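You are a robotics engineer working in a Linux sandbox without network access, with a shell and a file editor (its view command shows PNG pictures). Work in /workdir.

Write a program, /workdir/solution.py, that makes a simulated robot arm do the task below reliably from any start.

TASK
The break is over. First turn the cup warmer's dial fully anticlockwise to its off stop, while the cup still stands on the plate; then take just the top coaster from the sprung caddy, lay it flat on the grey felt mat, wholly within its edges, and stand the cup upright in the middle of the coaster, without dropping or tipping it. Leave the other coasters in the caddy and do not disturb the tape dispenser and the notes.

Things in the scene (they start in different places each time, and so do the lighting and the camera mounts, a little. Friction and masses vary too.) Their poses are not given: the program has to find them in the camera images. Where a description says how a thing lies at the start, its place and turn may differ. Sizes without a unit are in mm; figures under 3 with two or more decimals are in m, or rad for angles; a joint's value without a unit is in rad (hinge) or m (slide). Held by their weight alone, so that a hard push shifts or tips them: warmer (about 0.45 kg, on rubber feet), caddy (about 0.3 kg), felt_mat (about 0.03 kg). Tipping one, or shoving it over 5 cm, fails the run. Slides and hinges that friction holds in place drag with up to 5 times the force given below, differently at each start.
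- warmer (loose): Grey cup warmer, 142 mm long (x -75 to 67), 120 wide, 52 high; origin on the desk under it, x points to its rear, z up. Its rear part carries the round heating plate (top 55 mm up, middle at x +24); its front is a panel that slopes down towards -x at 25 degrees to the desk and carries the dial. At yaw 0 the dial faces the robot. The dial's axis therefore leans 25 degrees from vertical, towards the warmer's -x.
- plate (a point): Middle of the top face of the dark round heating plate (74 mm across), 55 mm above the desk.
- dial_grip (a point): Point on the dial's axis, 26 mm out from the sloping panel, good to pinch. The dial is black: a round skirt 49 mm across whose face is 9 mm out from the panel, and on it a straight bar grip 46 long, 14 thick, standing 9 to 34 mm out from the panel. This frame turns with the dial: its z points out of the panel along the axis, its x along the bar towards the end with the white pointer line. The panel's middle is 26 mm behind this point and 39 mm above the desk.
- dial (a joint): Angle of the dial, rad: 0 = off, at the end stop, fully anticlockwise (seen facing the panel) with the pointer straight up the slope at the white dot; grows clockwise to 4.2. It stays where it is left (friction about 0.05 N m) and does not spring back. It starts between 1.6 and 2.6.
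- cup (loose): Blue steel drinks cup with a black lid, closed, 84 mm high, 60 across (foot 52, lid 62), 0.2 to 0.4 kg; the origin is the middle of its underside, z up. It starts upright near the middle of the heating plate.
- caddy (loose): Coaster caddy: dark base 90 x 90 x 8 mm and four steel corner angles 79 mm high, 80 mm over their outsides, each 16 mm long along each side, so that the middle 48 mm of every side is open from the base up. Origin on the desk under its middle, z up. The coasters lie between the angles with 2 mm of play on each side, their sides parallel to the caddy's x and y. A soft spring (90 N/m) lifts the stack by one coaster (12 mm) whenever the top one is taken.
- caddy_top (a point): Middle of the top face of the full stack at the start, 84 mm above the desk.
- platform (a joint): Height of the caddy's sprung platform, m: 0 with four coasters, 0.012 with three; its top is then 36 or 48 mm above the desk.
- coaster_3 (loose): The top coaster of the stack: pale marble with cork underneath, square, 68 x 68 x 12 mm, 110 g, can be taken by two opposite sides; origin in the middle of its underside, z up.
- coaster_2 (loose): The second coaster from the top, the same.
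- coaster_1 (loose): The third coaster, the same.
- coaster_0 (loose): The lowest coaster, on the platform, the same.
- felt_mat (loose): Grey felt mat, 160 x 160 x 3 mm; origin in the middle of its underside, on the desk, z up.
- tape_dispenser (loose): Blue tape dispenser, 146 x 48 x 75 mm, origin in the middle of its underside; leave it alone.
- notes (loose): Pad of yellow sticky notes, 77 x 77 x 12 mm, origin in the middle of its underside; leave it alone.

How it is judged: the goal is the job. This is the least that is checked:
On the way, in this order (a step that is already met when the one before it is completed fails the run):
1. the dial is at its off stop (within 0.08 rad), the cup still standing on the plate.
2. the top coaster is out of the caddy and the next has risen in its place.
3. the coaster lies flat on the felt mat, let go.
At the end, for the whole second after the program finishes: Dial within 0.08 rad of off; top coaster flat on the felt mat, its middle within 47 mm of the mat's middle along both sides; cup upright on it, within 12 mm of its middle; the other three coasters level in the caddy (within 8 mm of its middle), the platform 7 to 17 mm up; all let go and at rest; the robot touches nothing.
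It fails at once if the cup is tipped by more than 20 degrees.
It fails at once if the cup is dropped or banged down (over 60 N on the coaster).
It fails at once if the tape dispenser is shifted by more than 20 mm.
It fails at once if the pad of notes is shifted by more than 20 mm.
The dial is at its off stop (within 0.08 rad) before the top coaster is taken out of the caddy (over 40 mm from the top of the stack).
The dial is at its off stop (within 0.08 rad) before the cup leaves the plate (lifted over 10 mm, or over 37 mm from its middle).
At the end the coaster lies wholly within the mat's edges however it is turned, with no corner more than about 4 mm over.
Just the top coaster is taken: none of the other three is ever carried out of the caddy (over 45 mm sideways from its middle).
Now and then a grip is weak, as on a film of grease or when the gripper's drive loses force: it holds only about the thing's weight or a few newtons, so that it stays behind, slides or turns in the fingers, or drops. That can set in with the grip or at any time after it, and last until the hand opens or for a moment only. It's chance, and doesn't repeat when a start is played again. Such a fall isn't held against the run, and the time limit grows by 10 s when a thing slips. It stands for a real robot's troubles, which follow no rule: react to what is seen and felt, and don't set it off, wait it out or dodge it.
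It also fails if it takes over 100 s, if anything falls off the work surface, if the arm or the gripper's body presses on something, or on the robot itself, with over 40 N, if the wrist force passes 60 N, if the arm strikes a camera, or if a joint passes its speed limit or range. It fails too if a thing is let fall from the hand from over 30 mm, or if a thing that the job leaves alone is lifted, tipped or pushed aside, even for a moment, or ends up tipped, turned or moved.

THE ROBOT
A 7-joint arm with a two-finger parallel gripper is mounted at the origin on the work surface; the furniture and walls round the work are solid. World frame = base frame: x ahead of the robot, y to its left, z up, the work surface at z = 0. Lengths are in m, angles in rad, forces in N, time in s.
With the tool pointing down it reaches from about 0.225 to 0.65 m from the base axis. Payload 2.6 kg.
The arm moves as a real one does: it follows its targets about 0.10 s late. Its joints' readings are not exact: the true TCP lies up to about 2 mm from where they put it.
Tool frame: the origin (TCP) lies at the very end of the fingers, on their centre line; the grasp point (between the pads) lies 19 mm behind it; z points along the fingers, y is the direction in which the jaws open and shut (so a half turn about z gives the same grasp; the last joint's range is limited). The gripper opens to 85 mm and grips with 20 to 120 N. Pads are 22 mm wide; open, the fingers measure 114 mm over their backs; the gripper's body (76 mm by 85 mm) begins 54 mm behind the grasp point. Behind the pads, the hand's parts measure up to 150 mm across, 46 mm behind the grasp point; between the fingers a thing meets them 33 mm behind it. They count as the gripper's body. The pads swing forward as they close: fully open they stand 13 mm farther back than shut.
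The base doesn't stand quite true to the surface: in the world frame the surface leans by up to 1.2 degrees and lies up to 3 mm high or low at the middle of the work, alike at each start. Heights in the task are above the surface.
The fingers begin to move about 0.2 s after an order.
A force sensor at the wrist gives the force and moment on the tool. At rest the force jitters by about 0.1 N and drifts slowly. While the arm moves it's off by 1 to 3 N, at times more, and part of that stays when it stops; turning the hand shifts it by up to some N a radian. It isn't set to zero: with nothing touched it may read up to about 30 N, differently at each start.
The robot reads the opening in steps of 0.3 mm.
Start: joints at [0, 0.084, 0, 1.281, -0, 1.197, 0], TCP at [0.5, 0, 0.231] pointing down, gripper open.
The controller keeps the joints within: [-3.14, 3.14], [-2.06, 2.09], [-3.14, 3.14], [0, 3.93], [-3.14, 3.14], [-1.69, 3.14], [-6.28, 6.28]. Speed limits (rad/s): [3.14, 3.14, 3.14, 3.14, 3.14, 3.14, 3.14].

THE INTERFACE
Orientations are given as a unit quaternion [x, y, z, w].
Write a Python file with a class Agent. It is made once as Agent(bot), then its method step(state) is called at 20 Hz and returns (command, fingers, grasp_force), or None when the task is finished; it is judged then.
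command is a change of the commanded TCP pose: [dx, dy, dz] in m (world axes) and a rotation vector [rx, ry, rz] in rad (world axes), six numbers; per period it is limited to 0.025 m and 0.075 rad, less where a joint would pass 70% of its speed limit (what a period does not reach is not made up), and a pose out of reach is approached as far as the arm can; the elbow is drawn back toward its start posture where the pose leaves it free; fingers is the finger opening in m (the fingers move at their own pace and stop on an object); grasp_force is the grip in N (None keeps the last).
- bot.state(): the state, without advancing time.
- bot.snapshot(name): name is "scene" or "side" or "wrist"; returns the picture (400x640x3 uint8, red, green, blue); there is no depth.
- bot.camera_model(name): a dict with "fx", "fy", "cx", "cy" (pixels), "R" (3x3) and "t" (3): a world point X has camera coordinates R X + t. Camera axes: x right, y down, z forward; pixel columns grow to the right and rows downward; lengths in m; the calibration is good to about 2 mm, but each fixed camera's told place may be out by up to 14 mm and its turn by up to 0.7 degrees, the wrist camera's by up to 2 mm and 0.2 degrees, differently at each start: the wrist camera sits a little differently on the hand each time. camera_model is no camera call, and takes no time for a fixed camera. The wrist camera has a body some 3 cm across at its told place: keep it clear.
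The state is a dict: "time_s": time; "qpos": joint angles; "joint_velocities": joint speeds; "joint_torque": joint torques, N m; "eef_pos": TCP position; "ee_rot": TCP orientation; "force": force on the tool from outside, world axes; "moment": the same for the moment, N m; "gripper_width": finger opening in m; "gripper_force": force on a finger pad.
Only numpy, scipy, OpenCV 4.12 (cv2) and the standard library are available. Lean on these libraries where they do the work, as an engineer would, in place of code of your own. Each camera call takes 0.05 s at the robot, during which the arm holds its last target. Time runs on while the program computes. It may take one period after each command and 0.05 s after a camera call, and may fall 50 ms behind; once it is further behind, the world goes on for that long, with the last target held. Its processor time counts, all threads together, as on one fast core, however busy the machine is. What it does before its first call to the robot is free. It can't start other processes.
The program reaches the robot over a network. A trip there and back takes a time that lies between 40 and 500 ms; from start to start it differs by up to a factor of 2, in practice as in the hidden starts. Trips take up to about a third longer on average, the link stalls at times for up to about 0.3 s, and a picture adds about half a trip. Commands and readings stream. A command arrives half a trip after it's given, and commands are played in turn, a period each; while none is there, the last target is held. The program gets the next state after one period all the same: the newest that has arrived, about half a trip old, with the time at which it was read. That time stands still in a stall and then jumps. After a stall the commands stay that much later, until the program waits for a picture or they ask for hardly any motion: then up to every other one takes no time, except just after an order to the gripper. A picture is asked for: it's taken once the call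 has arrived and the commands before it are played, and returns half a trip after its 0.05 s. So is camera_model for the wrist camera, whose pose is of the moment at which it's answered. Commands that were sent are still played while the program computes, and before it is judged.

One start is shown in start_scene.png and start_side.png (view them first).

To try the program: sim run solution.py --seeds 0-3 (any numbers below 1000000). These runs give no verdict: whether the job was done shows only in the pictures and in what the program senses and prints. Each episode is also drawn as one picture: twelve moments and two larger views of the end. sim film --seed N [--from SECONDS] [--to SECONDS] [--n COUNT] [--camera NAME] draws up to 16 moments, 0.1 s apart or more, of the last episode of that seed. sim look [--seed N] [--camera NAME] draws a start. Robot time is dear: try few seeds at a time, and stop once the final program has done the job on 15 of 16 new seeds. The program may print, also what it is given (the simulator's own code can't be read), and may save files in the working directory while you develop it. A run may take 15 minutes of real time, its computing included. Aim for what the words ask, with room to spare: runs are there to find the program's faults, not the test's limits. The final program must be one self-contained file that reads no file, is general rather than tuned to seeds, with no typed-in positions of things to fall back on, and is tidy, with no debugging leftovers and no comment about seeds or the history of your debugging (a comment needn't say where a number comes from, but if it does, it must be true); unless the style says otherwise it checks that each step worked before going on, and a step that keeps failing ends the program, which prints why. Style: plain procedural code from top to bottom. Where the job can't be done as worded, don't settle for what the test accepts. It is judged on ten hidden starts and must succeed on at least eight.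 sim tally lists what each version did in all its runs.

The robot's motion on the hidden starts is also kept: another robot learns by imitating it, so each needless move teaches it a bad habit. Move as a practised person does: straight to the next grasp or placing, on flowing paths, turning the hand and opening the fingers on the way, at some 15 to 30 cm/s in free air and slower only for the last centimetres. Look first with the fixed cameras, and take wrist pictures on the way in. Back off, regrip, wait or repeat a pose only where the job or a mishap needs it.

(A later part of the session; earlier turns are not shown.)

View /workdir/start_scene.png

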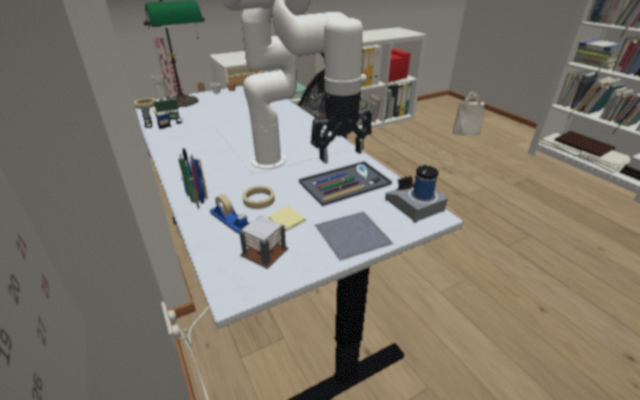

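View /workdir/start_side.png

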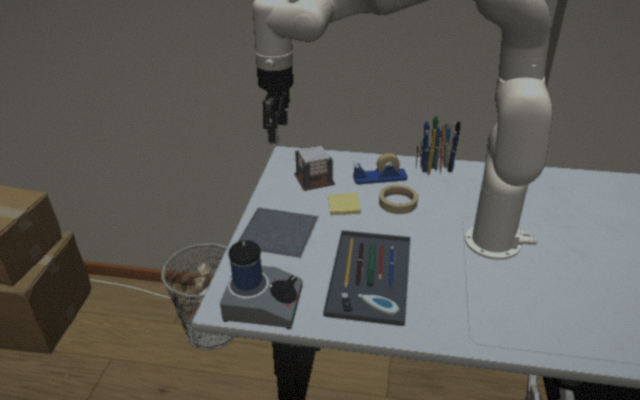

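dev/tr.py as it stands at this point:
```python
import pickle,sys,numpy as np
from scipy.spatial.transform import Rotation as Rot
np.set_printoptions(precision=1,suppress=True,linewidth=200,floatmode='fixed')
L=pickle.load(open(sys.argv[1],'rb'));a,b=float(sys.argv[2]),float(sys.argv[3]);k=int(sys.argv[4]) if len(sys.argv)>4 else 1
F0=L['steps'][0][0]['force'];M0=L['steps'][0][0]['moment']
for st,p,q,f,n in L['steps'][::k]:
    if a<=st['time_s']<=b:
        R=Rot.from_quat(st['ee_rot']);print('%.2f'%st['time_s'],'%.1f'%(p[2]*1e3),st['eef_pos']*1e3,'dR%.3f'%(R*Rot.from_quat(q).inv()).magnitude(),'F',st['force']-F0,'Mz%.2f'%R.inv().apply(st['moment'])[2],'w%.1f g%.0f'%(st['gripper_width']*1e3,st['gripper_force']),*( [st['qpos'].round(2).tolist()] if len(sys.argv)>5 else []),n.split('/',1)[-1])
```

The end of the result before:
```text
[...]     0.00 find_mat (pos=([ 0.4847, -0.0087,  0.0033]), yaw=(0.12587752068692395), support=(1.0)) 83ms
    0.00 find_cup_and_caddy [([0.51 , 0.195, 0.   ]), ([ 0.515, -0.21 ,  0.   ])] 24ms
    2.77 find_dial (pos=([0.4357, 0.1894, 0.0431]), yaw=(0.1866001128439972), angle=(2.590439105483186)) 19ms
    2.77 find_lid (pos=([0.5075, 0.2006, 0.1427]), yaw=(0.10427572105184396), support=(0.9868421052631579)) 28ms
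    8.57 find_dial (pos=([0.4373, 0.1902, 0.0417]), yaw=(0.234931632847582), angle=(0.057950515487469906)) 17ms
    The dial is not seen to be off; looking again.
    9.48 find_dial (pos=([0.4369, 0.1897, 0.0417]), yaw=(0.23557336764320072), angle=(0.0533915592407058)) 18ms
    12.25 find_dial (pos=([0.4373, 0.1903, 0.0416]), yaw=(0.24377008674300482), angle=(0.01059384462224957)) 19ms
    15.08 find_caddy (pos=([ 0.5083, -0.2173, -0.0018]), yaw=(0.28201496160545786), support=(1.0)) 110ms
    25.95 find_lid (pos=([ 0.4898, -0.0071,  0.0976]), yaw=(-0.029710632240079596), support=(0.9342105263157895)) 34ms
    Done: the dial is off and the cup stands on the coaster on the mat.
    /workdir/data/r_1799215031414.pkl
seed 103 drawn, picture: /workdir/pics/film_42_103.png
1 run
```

```bash
cd /workdir; python3 dev/tr.py data/r_1799215031414.pkl 4.0 8.4 2 q; echo;  python3 dev/tr.py data/r_1799215027247.pkl 2.0 7.2 4 q; python3 - <<'E'
import pickle,numpy as np
L=pickle.load(open('/workdir/data/r_1799215031414.pkl','rb'));F=np.array([s[0]['force'] for s in L['steps']]);F-=F[0];n=np.linalg.norm(F,axis=1)
for i in np.argsort(-n)[:5]: print(L['steps'][i][0]['time_s'],F[i],L['steps'][i][4])
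E
sim film --seed 230 --from 2.5 --to 8 --n 12 --camera side
```

```text
4.03 82.4 [410.2 184.7  99.1] dR0.042 F [-1.0 -0.9 -1.2] Mz0.05 w35.9 g0 [-0.21, -0.13, 0.64, 0.47, -0.25, 0.15, 3.05] reach_in/glide
4.12 77.1 [413.9 185.2  90.3] dR0.005 F [-0.1 -0.2  0.4] Mz0.05 w35.9 g0 [-0.28, -0.08, 0.68, 0.48, -0.39, 0.13, 3.19] reach_in/glide
4.22 72.5 [416.9 185.9  83.3] dR0.001 F [-0.5 -0.1  0.6] Mz0.05 w35.9 g0 [-0.32, -0.04, 0.7, 0.5, -0.54, 0.12, 3.31] reach_in/glide
4.33 68.5 [419.6 186.4  77.9] dR0.001 F [-0.7 -0.3 -0.1] Mz0.05 w35.9 g0 [-0.33, 0.0, 0.68, 0.52, -0.68, 0.12, 3.42] reach_in/glide
4.42 65.0 [421.7 186.6  73.6] dR0.001 F [-0.2 -0.4  0.1] Mz0.05 w35.9 g0 [-0.31, 0.03, 0.65, 0.54, -0.78, 0.12, 3.5] reach_in/glide
4.53 62.1 [423.8 187.0  69.1] dR0.001 F [-0.4 -0.4 -0.2] Mz0.05 w35.9 g0 [-0.28, 0.06, 0.61, 0.56, -0.86, 0.12, 3.57] reach_in/glide
4.62 59.5 [425.4 187.4  65.6] dR0.000 F [-0.2  0.3  0.0] Mz0.05 w35.9 g0 [-0.24, 0.08, 0.57, 0.57, -0.92, 0.12, 3.61] reach_in/glide
4.72 58.5 [426.8 187.7  62.5] dR0.000 F [-0.4 -0.5 -0.2] Mz0.05 w35.9 g0 [-0.21, 0.09, 0.53, 0.58, -0.97, 0.12, 3.65] settle/hold
4.82 58.5 [427.9 187.9  60.1] dR0.000 F [-0.2 -0.2 -0.1] Mz0.05 w35.9 g0 [-0.18, 0.11, 0.5, 0.59, -1.0, 0.12, 3.68] settle/hold
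4.92 58.5 [428.6 188.0  58.5] dR0.001 F [-0.6 -0.3 -0.4] Mz0.05 w35.9 g0 [-0.16, 0.11, 0.47, 0.6, -1.01, 0.12, 3.69] grip/hold
5.02 58.5 [428.6 188.0  58.4] dR0.000 F [-0.5 -0.3 -0.2] Mz0.06 w35.9 g0 [-0.14, 0.11, 0.45, 0.6, -1.01, 0.11, 3.69] grip/hold
5.12 58.5 [428.6 188.1  58.4] dR0.000 F [-0.5 -0.3 -0.0] Mz0.05 w35.9 g0 [-0.11, 0.11, 0.43, 0.59, -1.0, 0.11, 3.68] grip/hold
5.22 58.5 [428.6 188.1  58.5] dR0.000 F [-0.4 -0.0 -0.3] Mz0.06 w26.4 g0 [-0.09, 0.11, 0.41, 0.59, -0.99, 0.11, 3.68] grip/hold
5.33 58.5 [428.6 188.2  58.5] dR0.010 F [-2.4 -1.7  4.9] Mz-0.17 w12.6 g54 [-0.08, 0.11, 0.39, 0.59, -0.99, 0.11, 3.67] glide
5.42 58.5 [428.6 188.2  58.6] dR0.062 F [-0.8 -0.2  0.4] Mz-0.10 w12.6 g53 [-0.06, 0.11, 0.37, 0.59, -0.98, 0.11, 3.67] glide
5.53 58.5 [428.6 188.2  58.6] dR0.154 F [-0.9  0.1  0.4] Mz0.22 w12.6 g53 [-0.04, 0.11, 0.36, 0.59, -0.98, 0.1, 3.66] glide
5.61 58.5 [428.7 188.0  58.6] dR0.257 F [-0.9 -0.4  0.3] Mz0.28 w12.6 g53 [-0.03, 0.1, 0.35, 0.59, -0.98, 0.1, 3.62] glide
5.61 58.5 [428.7 188.0  58.6] dR0.396 F [-0.9 -0.4  0.3] Mz0.28 w12.6 g53 [-0.03, 0.1, 0.35, 0.59, -0.98, 0.1, 3.62] glide
5.61 58.5 [428.7 188.0  58.6] dR0.535 F [-0.9 -0.4  0.3] Mz0.28 w12.6 g53 [-0.03, 0.1, 0.35, 0.59, -0.98, 0.1, 3.62] glide
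5.92 58.5 [428.7 187.9  58.5] dR0.487 F [-0.9 -0.6  0.3] Mz0.27 w12.6 g53 [-0.02, 0.1, 0.33, 0.59, -0.97, 0.1, 3.43] glide
6.03 58.5 [428.7 187.8  58.5] dR0.538 F [ 0.1 -1.3 -0.4] Mz0.27 w12.6 g53 [-0.02, 0.1, 0.33, 0.59, -0.97, 0.1, 3.35] glide
6.12 58.5 [428.7 187.7  58.4] dR0.544 F [-0.6 -0.6  0.0] Mz0.26 w12.6 g53 [-0.02, 0.1, 0.33, 0.59, -0.97, 0.1, 3.21] glide
6.22 58.5 [428.7 187.7  58.4] dR0.545 F [-0.5 -0.8 -0.1] Mz0.25 w12.6 g53 [-0.01, 0.1, 0.33, 0.59, -0.97, 0.1, 3.07] glide
6.33 58.5 [428.7 187.6  58.3] dR0.545 F [ 0.8 -1.1 -1.6] Mz0.22 w12.6 g53 [-0.01, 0.1, 0.33, 0.59, -0.97, 0.1, 2.93] glide
6.42 58.5 [428.7 187.7  58.4] dR0.545 F [ 0.2 -1.1 -1.4] Mz0.22 w12.6 g53 [-0.01, 0.1, 0.33, 0.59, -0.97, 0.1, 2.8] glide
6.53 58.5 [428.8 187.6  58.4] dR0.545 F [ 0.6 -1.0 -0.2] Mz0.20 w12.6 g53 [-0.01, 0.1, 0.32, 0.59, -0.97, 0.1, 2.66] glide
6.62 58.5 [428.8 187.5  58.4] dR0.545 F [-1.1 -2.6 -0.3] Mz0.20 w12.6 g53 [-0.01, 0.1, 0.32, 0.59, -0.97, 0.1, 2.52] glide
6.72 58.5 [428.8 187.4  58.4] dR0.545 F [-0.9 -2.8  1.0] Mz0.18 w12.6 g53 [-0.01, 0.1, 0.32, 0.59, -0.97, 0.1, 2.38] glide
6.82 58.5 [428.8 187.4  58.4] dR0.557 F [-2.1 -3.2  0.9] Mz0.18 w12.6 g53 [-0.0, 0.1, 0.32, 0.59, -0.97, 0.1, 2.25] glide
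6.92 58.5 [428.8 187.4  58.5] dR0.545 F [-1.2 -2.6  0.4] Mz0.16 w12.6 g53 [-0.0, 0.1, 0.32, 0.59, -0.97, 0.1, 2.1] glide
7.02 58.5 [428.8 187.4  58.5] dR0.557 F [-1.0 -2.9  1.7] Mz0.16 w12.6 g53 [-0.0, 0.1, 0.32, 0.59, -0.97, 0.1, 1.97] glide
7.12 58.5 [428.8 187.4  58.5] dR0.557 F [-1.8 -2.4  2.0] Mz0.16 w12.6 g53 [-0.0, 0.1, 0.31, 0.59, -0.97, 0.1, 1.83] glide
7.22 58.5 [428.9 187.4  58.6] dR0.528 F [-1.4 -2.6  1.2] Mz0.16 w12.6 g53 [0.0, 0.1, 0.31, 0.59, -0.97, 0.1, 1.68] glide
7.32 58.5 [428.9 187.5  58.6] dR0.477 F [-0.6 -3.4  2.1] Mz0.15 w12.6 g53 [0.0, 0.1, 0.31, 0.59, -0.97, 0.1, 1.56] glide
7.42 58.5 [428.9 187.5  58.6] dR0.358 F [-1.6 -2.1  1.6] Mz0.16 w12.6 g53 [0.0, 0.1, 0.31, 0.59, -0.96, 0.1, 1.41] glide
7.53 58.5 [428.9 187.5  58.6] dR0.221 F [-1.9 -2.5  2.0] Mz0.16 w12.6 g53 [0.0, 0.1, 0.31, 0.59, -0.96, 0.1, 1.27] let_go/hold
7.62 58.5 [428.9 187.5  58.6] dR0.107 F [-2.0 -3.0  1.9] Mz0.15 w12.6 g53 [0.01, 0.1, 0.31, 0.59, -0.96, 0.1, 1.15] let_go/hold
7.72 58.5 [428.9 187.6  58.6] dR0.035 F [-2.1 -2.4  1.6] Mz0.15 w12.6 g53 [0.02, 0.1, 0.3, 0.59, -0.96, 0.1, 1.08] let_go/hold
7.83 58.5 [428.9 187.6  58.6] dR0.006 F [-2.1 -2.3  1.9] Mz0.14 w12.6 g53 [0.03, 0.1, 0.29, 0.59, -0.96, 0.1, 1.05] let_go/hold
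7.92 58.5 [428.9 187.6  58.6] dR0.002 F [-1.9 -2.1  1.7] Mz0.16 w12.6 g53 [0.04, 0.1, 0.27, 0.59, -0.95, 0.1, 1.04] let_go/hold
8.03 58.5 [428.7 187.9  58.5] dR0.001 F [-0.2 -0.1  0.2] Mz-0.10 w25.8 g0 [0.06, 0.1, 0.26, 0.59, -0.95, 0.1, 1.04] let_go/hold
8.12 58.5 [428.6 188.0  58.5] dR0.000 F [-0.2 -0.1  0.1] Mz-0.09 w40.8 g0 [0.07, 0.1, 0.24, 0.59, -0.95, 0.09, 1.03] let_go/hold
8.22 59.7 [428.6 188.1  58.5] dR0.000 F [-0.1 -0.2  0.2] Mz-0.09 w55.7 g0 [0.09, 0.1, 0.23, 0.59, -0.94, 0.09, 1.03] glide

2.09 178.9 [ 378.1 -144.3  195.7] dR0.153 F [ 0.9 -0.2 -0.5] Mz0.01 w35.9 g0 [-0.27, -0.46, -0.17, 0.53, 0.18, 0.66, 0.44] glide
2.29 157.3 [ 349.8 -178.0  182.5] dR0.068 F [ 0.3 -0.2 -0.1] Mz0.00 w35.9 g0 [-0.34, -0.5, -0.23, 0.44, 0.21, 0.59, 0.42] glide
2.49 147.8 [ 324.1 -208.4  162.2] dR0.005 F [-0.5 -0.2  0.5] Mz-0.01 w35.9 g0 [-0.37, -0.5, -0.32, 0.39, 0.24, 0.53, 0.33] look/hold
2.94 144.5 [ 318.2 -215.0  147.7] dR0.019 F [0.2 0.0 0.2] Mz-0.00 w35.9 g0 [-0.38, -0.47, -0.34, 0.37, 0.28, 0.49, 0.27] reach_in/glide
3.13 121.4 [ 319.4 -215.6  146.1] dR0.131 F [-0.7  0.4  0.9] Mz-0.01 w35.9 g0 [-0.38, -0.45, -0.34, 0.37, 0.29, 0.49, 0.26] reach_in/glide
3.34 92.1 [ 331.2 -222.1  127.2] dR0.101 F [-0.6 -0.1  0.5] Mz-0.00 w35.9 g0 [-0.31, -0.33, -0.4, 0.44, 0.43, 0.49, 0.22] reach_in/glide
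3.53 77.1 [ 347.6 -229.4   97.5] dR0.007 F [ 0.5 -0.9 -0.9] Mz0.01 w35.9 g0 [-0.24, -0.15, -0.46, 0.52, 0.65, 0.48, 0.1] reach_in/glide
3.74 67.3 [ 355.9 -227.7   78.8] dR0.001 F [ 0.2 -0.5  0.1] Mz0.01 w35.9 g0 [-0.23, -0.07, -0.44, 0.54, 0.78, 0.46, 0.01] reach_in/glide
3.94 60.0 [ 360.7 -226.5   68.7] dR0.000 F [-0.1 -0.1 -0.1] Mz0.01 w35.9 g0 [-0.24, -0.02, -0.41, 0.56, 0.86, 0.44, -0.05] reach_in/glide
4.14 54.6 [ 364.1 -225.6   61.1] dR0.000 F [ 0.1 -0.1  0.1] Mz0.01 w35.9 g0 [-0.26, 0.01, -0.37, 0.57, 0.91, 0.43, -0.09] reach_in/glide
4.33 53.6 [ 366.6 -225.0   55.6] dR0.000 F [0.2 0.0 0.2] Mz0.01 w35.9 g0 [-0.28, 0.03, -0.34, 0.58, 0.95, 0.43, -0.12] settle/hold
4.54 53.6 [ 367.5 -224.7   53.5] dR0.000 F [ 0.1 -0.0  0.1] Mz0.01 w35.9 g0 [-0.31, 0.04, -0.31, 0.58, 0.96, 0.42, -0.13] grip/hold
4.74 53.6 [ 367.5 -224.8   53.6] dR0.000 F [ 0.2 -0.1  0.1] Mz0.00 w30.1 g0 [-0.33, 0.04, -0.29, 0.58, 0.96, 0.42, -0.12] grip/hold
4.94 53.6 [ 367.5 -224.9   53.7] dR0.029 F [-2.1  0.4  2.2] Mz-0.17 w12.6 g53 [-0.35, 0.04, -0.27, 0.58, 0.96, 0.42, -0.12] glide
5.14 53.6 [ 367.5 -224.9   53.7] dR0.209 F [-1.1  1.1  2.0] Mz0.23 w12.6 g52 [-0.37, 0.04, -0.25, 0.58, 0.96, 0.42, -0.14] glide
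5.33 53.6 [ 367.5 -224.8   53.7] dR0.340 F [-1.4  0.8  2.5] Mz0.25 w12.6 g52 [-0.4, 0.04, -0.23, 0.58, 0.96, 0.42, -0.29] glide
5.54 53.6 [ 367.6 -224.8   53.8] dR0.338 F [-1.0  0.8  2.4] Mz0.25 w12.6 g52 [-0.42, 0.04, -0.2, 0.58, 0.96, 0.42, -0.57] glide
5.74 53.6 [ 367.7 -224.7   53.8] dR0.338 F [0.0 1.4 2.8] Mz0.27 w12.6 g52 [-0.44, 0.04, -0.18, 0.58, 0.96, 0.42, -0.84] glide
5.93 53.6 [ 367.8 -224.7   53.8] dR0.349 F [0.0 2.3 1.1] Mz0.28 w12.6 g52 [-0.46, 0.04, -0.16, 0.58, 0.96, 0.42, -1.11] glide
6.13 53.6 [ 367.8 -224.6   53.9] dR0.304 F [-0.2  1.5  3.4] Mz0.29 w12.6 g52 [-0.48, 0.04, -0.15, 0.58, 0.95, 0.42, -1.39] glide
6.34 53.6 [ 367.8 -224.5   53.9] dR0.103 F [0.8 1.6 2.0] Mz0.27 w12.6 g52 [-0.49, 0.04, -0.13, 0.58, 0.95, 0.42, -1.65] let_go/hold
6.54 53.6 [ 367.8 -224.7   53.9] dR0.005 F [ 1.1 -0.0  0.1] Mz0.37 w12.6 g52 [-0.51, 0.04, -0.12, 0.58, 0.95, 0.42, -1.75] let_go/hold
6.74 53.6 [ 367.6 -224.9   53.7] dR0.000 F [-0.0  0.0  0.2] Mz0.05 w25.8 g0 [-0.52, 0.04, -0.11, 0.58, 0.95, 0.42, -1.75] let_go/hold
6.93 53.6 [ 367.5 -224.8   53.6] dR0.000 F [0.0 0.1 0.1] Mz0.05 w54.5 g0 [-0.52, 0.04, -0.1, 0.58, 0.95, 0.42, -1.75] let_go/hold
18.8083 [-4.50868787 -0.02749432 20.05416569] lay_coaster/let_go/hold
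18.7583 [-4.69647003  0.11653095 19.74006996] lay_coaster/let_go/hold
18.8583 [-4.68673693 -0.14262839 18.64999625] lay_coaster/let_go/hold
18.9083 [-4.27588707  0.02717966 17.95885093] lay_coaster/let_go/hold
18.9583 [-4.1895024  -0.03063383 17.54553447] lay_coaster/let_go/hold
picture: /workdir/pics/part_1_230.png
```

```bash
cd /workdir; python3 dev/tr.py data/r_1799215031414.pkl 15.8 19.3 | cut -c1-120
```

View /workdir/pics/part_1_230.png

```text
15.81 70.8 [ 507.9 -217.2   84.5] dR0.001 F [ 0.4  0.1 -0.7] Mz-0.03 w85.0 g0 reach_in/glide
15.85 69.2 [ 507.9 -217.1   80.9] dR0.001 F [-0.2  0.3  0.3] Mz-0.03 w85.0 g0 reach_in/glide
15.91 67.9 [ 508.0 -217.1   76.8] dR0.001 F [ 0.1  0.8 -0.7] Mz-0.03 w85.0 g0 reach_in/glide
15.96 66.9 [ 508.1 -217.1   74.1] dR0.001 F [ 0.3 -0.2 -0.5] Mz-0.02 w85.0 g0 reach_in/glide
16.00 66.9 [ 508.2 -217.1   72.4] dR0.000 F [ 0.1 -0.2 -0.4] Mz-0.03 w85.0 g0 grip/hold
16.05 66.9 [ 508.2 -217.1   70.5] dR0.000 F [ 0.0 -0.2 -0.2] Mz-0.03 w85.0 g0 grip/hold
16.11 66.9 [ 508.3 -217.1   68.8] dR0.000 F [-0.2  0.1 -0.4] Mz-0.03 w85.0 g0 grip/hold
16.16 66.9 [ 508.3 -217.1   67.7] dR0.000 F [-0.2 -0.1 -0.2] Mz-0.02 w85.0 g0 grip/hold
16.20 66.9 [ 508.2 -217.1   67.2] dR0.000 F [-0.2  0.1 -0.2] Mz-0.03 w85.0 g0 grip/hold
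16.26 66.9 [ 508.3 -217.1   67.1] dR0.000 F [-0.0  0.0 -0.1] Mz-0.02 w85.0 g0 grip/hold
16.31 66.9 [ 508.3 -217.1   67.1] dR0.001 F [ 0.1 -0.0 -0.1] Mz-0.03 w83.5 g0 grip/hold
16.36 66.9 [ 508.4 -217.1   67.2] dR0.001 F [0.1 0.1 0.0] Mz-0.03 w77.2 g0 grip/hold
16.41 66.9 [ 508.4 -217.2   67.3] dR0.001 F [ 0.1 -0.0  0.2] Mz-0.03 w70.6 g0 grip/hold
16.46 68.4 [ 508.5 -217.2   67.4] dR0.001 F [-0.4  0.1 -1.2] Mz-0.03 w66.6 g34 carry/glide
16.51 72.0 [ 508.5 -217.2   67.4] dR0.001 F [-0.1  0.2  0.4] Mz-0.03 w66.3 g33 carry/glide
16.56 77.8 [ 508.5 -217.2   67.4] dR0.001 F [-0.2  0.1  0.2] Mz-0.03 w66.3 g33 carry/glide
16.60 84.1 [ 508.4 -217.2   67.4] dR0.001 F [ 0.3 -0.1 -0.3] Mz-0.02 w66.3 g33 carry/glide
16.66 88.1 [ 508.3 -217.1   68.3] dR0.000 F [ 0.0  0.2 -1.2] Mz-0.03 w66.3 g33 carry/glide
16.71 90.1 [ 507.9 -216.9   70.5] dR0.001 F [ 0.0  0.4 -2.4] Mz-0.02 w66.9 g18 carry/glide
16.75 91.7 [ 507.7 -216.8   73.8] dR0.002 F [ 0.7  0.6 -2.0] Mz-0.03 w67.7 g7 carry/glide
16.81 93.0 [ 507.8 -216.9   80.2] dR0.002 F [ 0.3 -0.5 -1.6] Mz-0.03 w66.6 g31 carry/glide
16.85 94.1 [ 508.1 -217.0   84.6] dR0.001 F [-0.6  0.3 -0.3] Mz-0.03 w66.0 g34 carry/glide
16.90 94.9 [ 508.5 -217.0   88.7] dR0.001 F [-0.5 -0.6 -0.7] Mz-0.03 w66.0 g34 carry/glide
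16.96 95.7 [ 508.4 -215.5   91.5] dR0.002 F [-0.4 -0.9 -1.2] Mz-0.03 w65.7 g34 carry/glide
17.01 96.2 [ 507.8 -212.1   93.0] dR0.003 F [-0.9 -1.1 -0.8] Mz-0.03 w65.7 g34 carry/glide
17.06 96.5 [ 507.0 -206.3   94.0] dR0.003 F [-0.6 -0.9 -1.4] Mz-0.03 w65.7 g34 carry/glide
17.11 96.8 [ 505.9 -198.0   94.9] dR0.003 F [-0.0 -0.2 -1.1] Mz-0.03 w65.7 g34 carry/glide
17.16 96.9 [ 504.7 -187.5   95.6] dR0.003 F [-0.4 -1.0 -1.0] Mz-0.02 w65.7 g34 carry/glide
17.21 96.9 [ 503.4 -175.2   96.1] dR0.003 F [ 0.6 -0.9 -0.4] Mz-0.03 w65.7 g34 carry/glide
17.26 96.8 [ 501.9 -161.9   96.5] dR0.002 F [ 1.0 -0.6 -1.3] Mz-0.03 w65.7 g34 carry/glide
17.31 96.3 [ 500.5 -148.4   96.8] dR0.001 F [ 0.1 -0.1 -1.8] Mz-0.02 w65.7 g34 carry/glide
17.35 95.4 [ 499.3 -137.1   96.9] dR0.001 F [ 0.2 -1.0 -1.4] Mz-0.02 w65.7 g34 carry/glide
17.40 93.8 [ 497.8 -123.7   97.0] dR0.000 F [-0.8 -0.1 -1.6] Mz-0.02 w65.7 g34 carry/glide
17.46 91.4 [ 496.1 -108.2   97.0] dR0.000 F [-0.4 -0.6 -1.9] Mz-0.02 w65.7 g34 carry/glide
17.51 87.9 [494.6 -94.9  96.7] dR0.000 F [ 0.5  0.1 -0.7] Mz-0.02 w65.7 g34 carry/glide
17.56 83.2 [493.2 -81.7  96.0] dR0.001 F [-0.2  0.5 -0.8] Mz-0.02 w65.7 g34 carry/glide
17.61 77.7 [491.8 -68.6  94.8] dR0.001 F [ 0.3 -0.5 -0.8] Mz-0.03 w65.7 g34 carry/glide
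17.66 71.8 [490.4 -55.5  92.9] dR0.001 F [ 0.9  0.3 -1.6] Mz-0.03 w65.7 g34 carry/glide
17.71 65.2 [489.1 -42.8  90.0] dR0.002 F [ 0.4  0.4 -1.5] Mz-0.03 w65.7 g34 carry/glide
17.76 57.8 [487.8 -31.1  86.0] dR0.002 F [ 0.4  0.2 -0.7] Mz-0.02 w65.7 g34 carry/glide
17.81 48.5 [486.7 -21.5  81.0] dR0.003 F [-0.4  0.6 -0.4] Mz-0.03 w65.7 g34 carry/glide
17.85 38.6 [486.0 -15.5  76.3] dR0.004 F [-1.0  1.9 -1.1] Mz-0.02 w65.7 g34 carry/glide
17.91 30.5 [485.3 -10.1  69.0] dR0.004 F [-0.7  1.9 -1.3] Mz-0.03 w65.7 g34 carry/glide
17.96 23.9 [485.1  -8.1  61.9] dR0.004 F [ 0.0  0.7 -0.8] Mz-0.03 w65.7 g34 carry/glide
18.01 18.6 [485.2  -7.5  53.6] dR0.004 F [ 0.1 -0.1 -0.5] Mz-0.03 w65.7 g34 carry/glide
18.06 14.2 [485.2  -7.7  44.4] dR0.003 F [ 0.7  0.2 -1.2] Mz-0.02 w65.7 g34 carry/glide
18.11 10.6 [484.8  -8.0  35.4] dR0.001 F [-0.6  0.7 -1.8] Mz-0.03 w65.7 g34 carry/glide
18.15 7.7 [484.4  -8.2  28.8] dR0.001 F [-0.6 -0.5 -1.4] Mz-0.03 w65.7 g34 carry/glide
18.15 5.3 [484.4  -8.2  28.8] dR0.001 F [-0.6 -0.5 -1.4] Mz-0.03 w65.7 g34 carry/glide
18.15 3.4 [484.4  -8.2  28.8] dR0.001 F [-0.6 -0.5 -1.4] Mz-0.03 w65.7 g34 carry/glide
18.15 1.8 [484.4  -8.2  28.8] dR0.001 F [-0.6 -0.5 -1.4] Mz-0.03 w65.7 g34 carry/glide
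18.15 0.6 [484.4  -8.2  28.8] dR0.001 F [-0.6 -0.5 -1.4] Mz-0.03 w65.7 g34 carry/glide
18.41 -0.5 [483.8  -8.5  10.0] dR0.002 F [ 0.0  0.3 -1.4] Mz-0.03 w65.7 g34 carry/glide
18.45 -0.5 [484.0  -8.5  10.1] dR0.002 F [-0.1  0.1 -1.0] Mz-0.04 w65.7 g34 carry
18.51 -0.5 [484.5  -8.5  10.0] dR0.001 F [ 0.3 -0.1 -0.3] Mz-0.03 w65.7 g34 carry
18.56 -0.5 [484.9  -8.5   8.7] dR0.001 F [ 0.6 -0.3 -0.2] Mz-0.03 w65.7 g34 carry
18.61 -0.5 [484.9  -8.5   6.6] dR0.001 F [ 0.2 -0.3 -0.8] Mz-0.03 w65.7 g34 carry
18.66 -0.5 [484.7  -8.5   4.5] dR0.000 F [-0.3  0.2 -0.9] Mz-0.03 w65.7 g34 carry
18.71 -0.5 [485.3  -8.5   3.5] dR0.002 F [-5.3  0.3 15.1] Mz-0.04 w65.7 g35 let_go/hold
18.76 -0.5 [486.6  -8.6   3.5] dR0.006 F [-4.7  0.1 19.7] Mz-0.05 w65.7 g36 let_go/hold
18.81 -0.5 [487.4  -8.6   3.4] dR0.008 F [-4.5 -0.0 20.1] Mz-0.04 w65.7 g36 let_go/hold
18.86 -0.5 [487.8  -8.6   3.5] dR0.009 F [-4.7 -0.1 18.6] Mz-0.04 w65.7 g36 let_go/hold
18.91 -0.5 [487.8  -8.6   3.5] dR0.009 F [-4.3  0.0 18.0] Mz-0.04 w65.7 g36 let_go/hold
18.96 -0.5 [487.8  -8.6   3.5] dR0.009 F [-4.2 -0.0 17.5] Mz-0.04 w65.7 g36 let_go/hold
19.01 -0.5 [487.8  -8.6   3.5] dR0.009 F [-4.1  0.2 17.4] Mz-0.05 w65.7 g36 let_go/hold
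19.05 -0.5 [487.8  -8.6   3.4] dR0.009 F [ 0.0 -0.2  0.4] Mz-0.02 w67.2 g0 let_go/hold
19.11 1.9 [486.3  -8.6   1.8] dR0.005 F [-0.1 -0.1 -0.8] Mz-0.03 w74.9 g0 reach_in/glide
```

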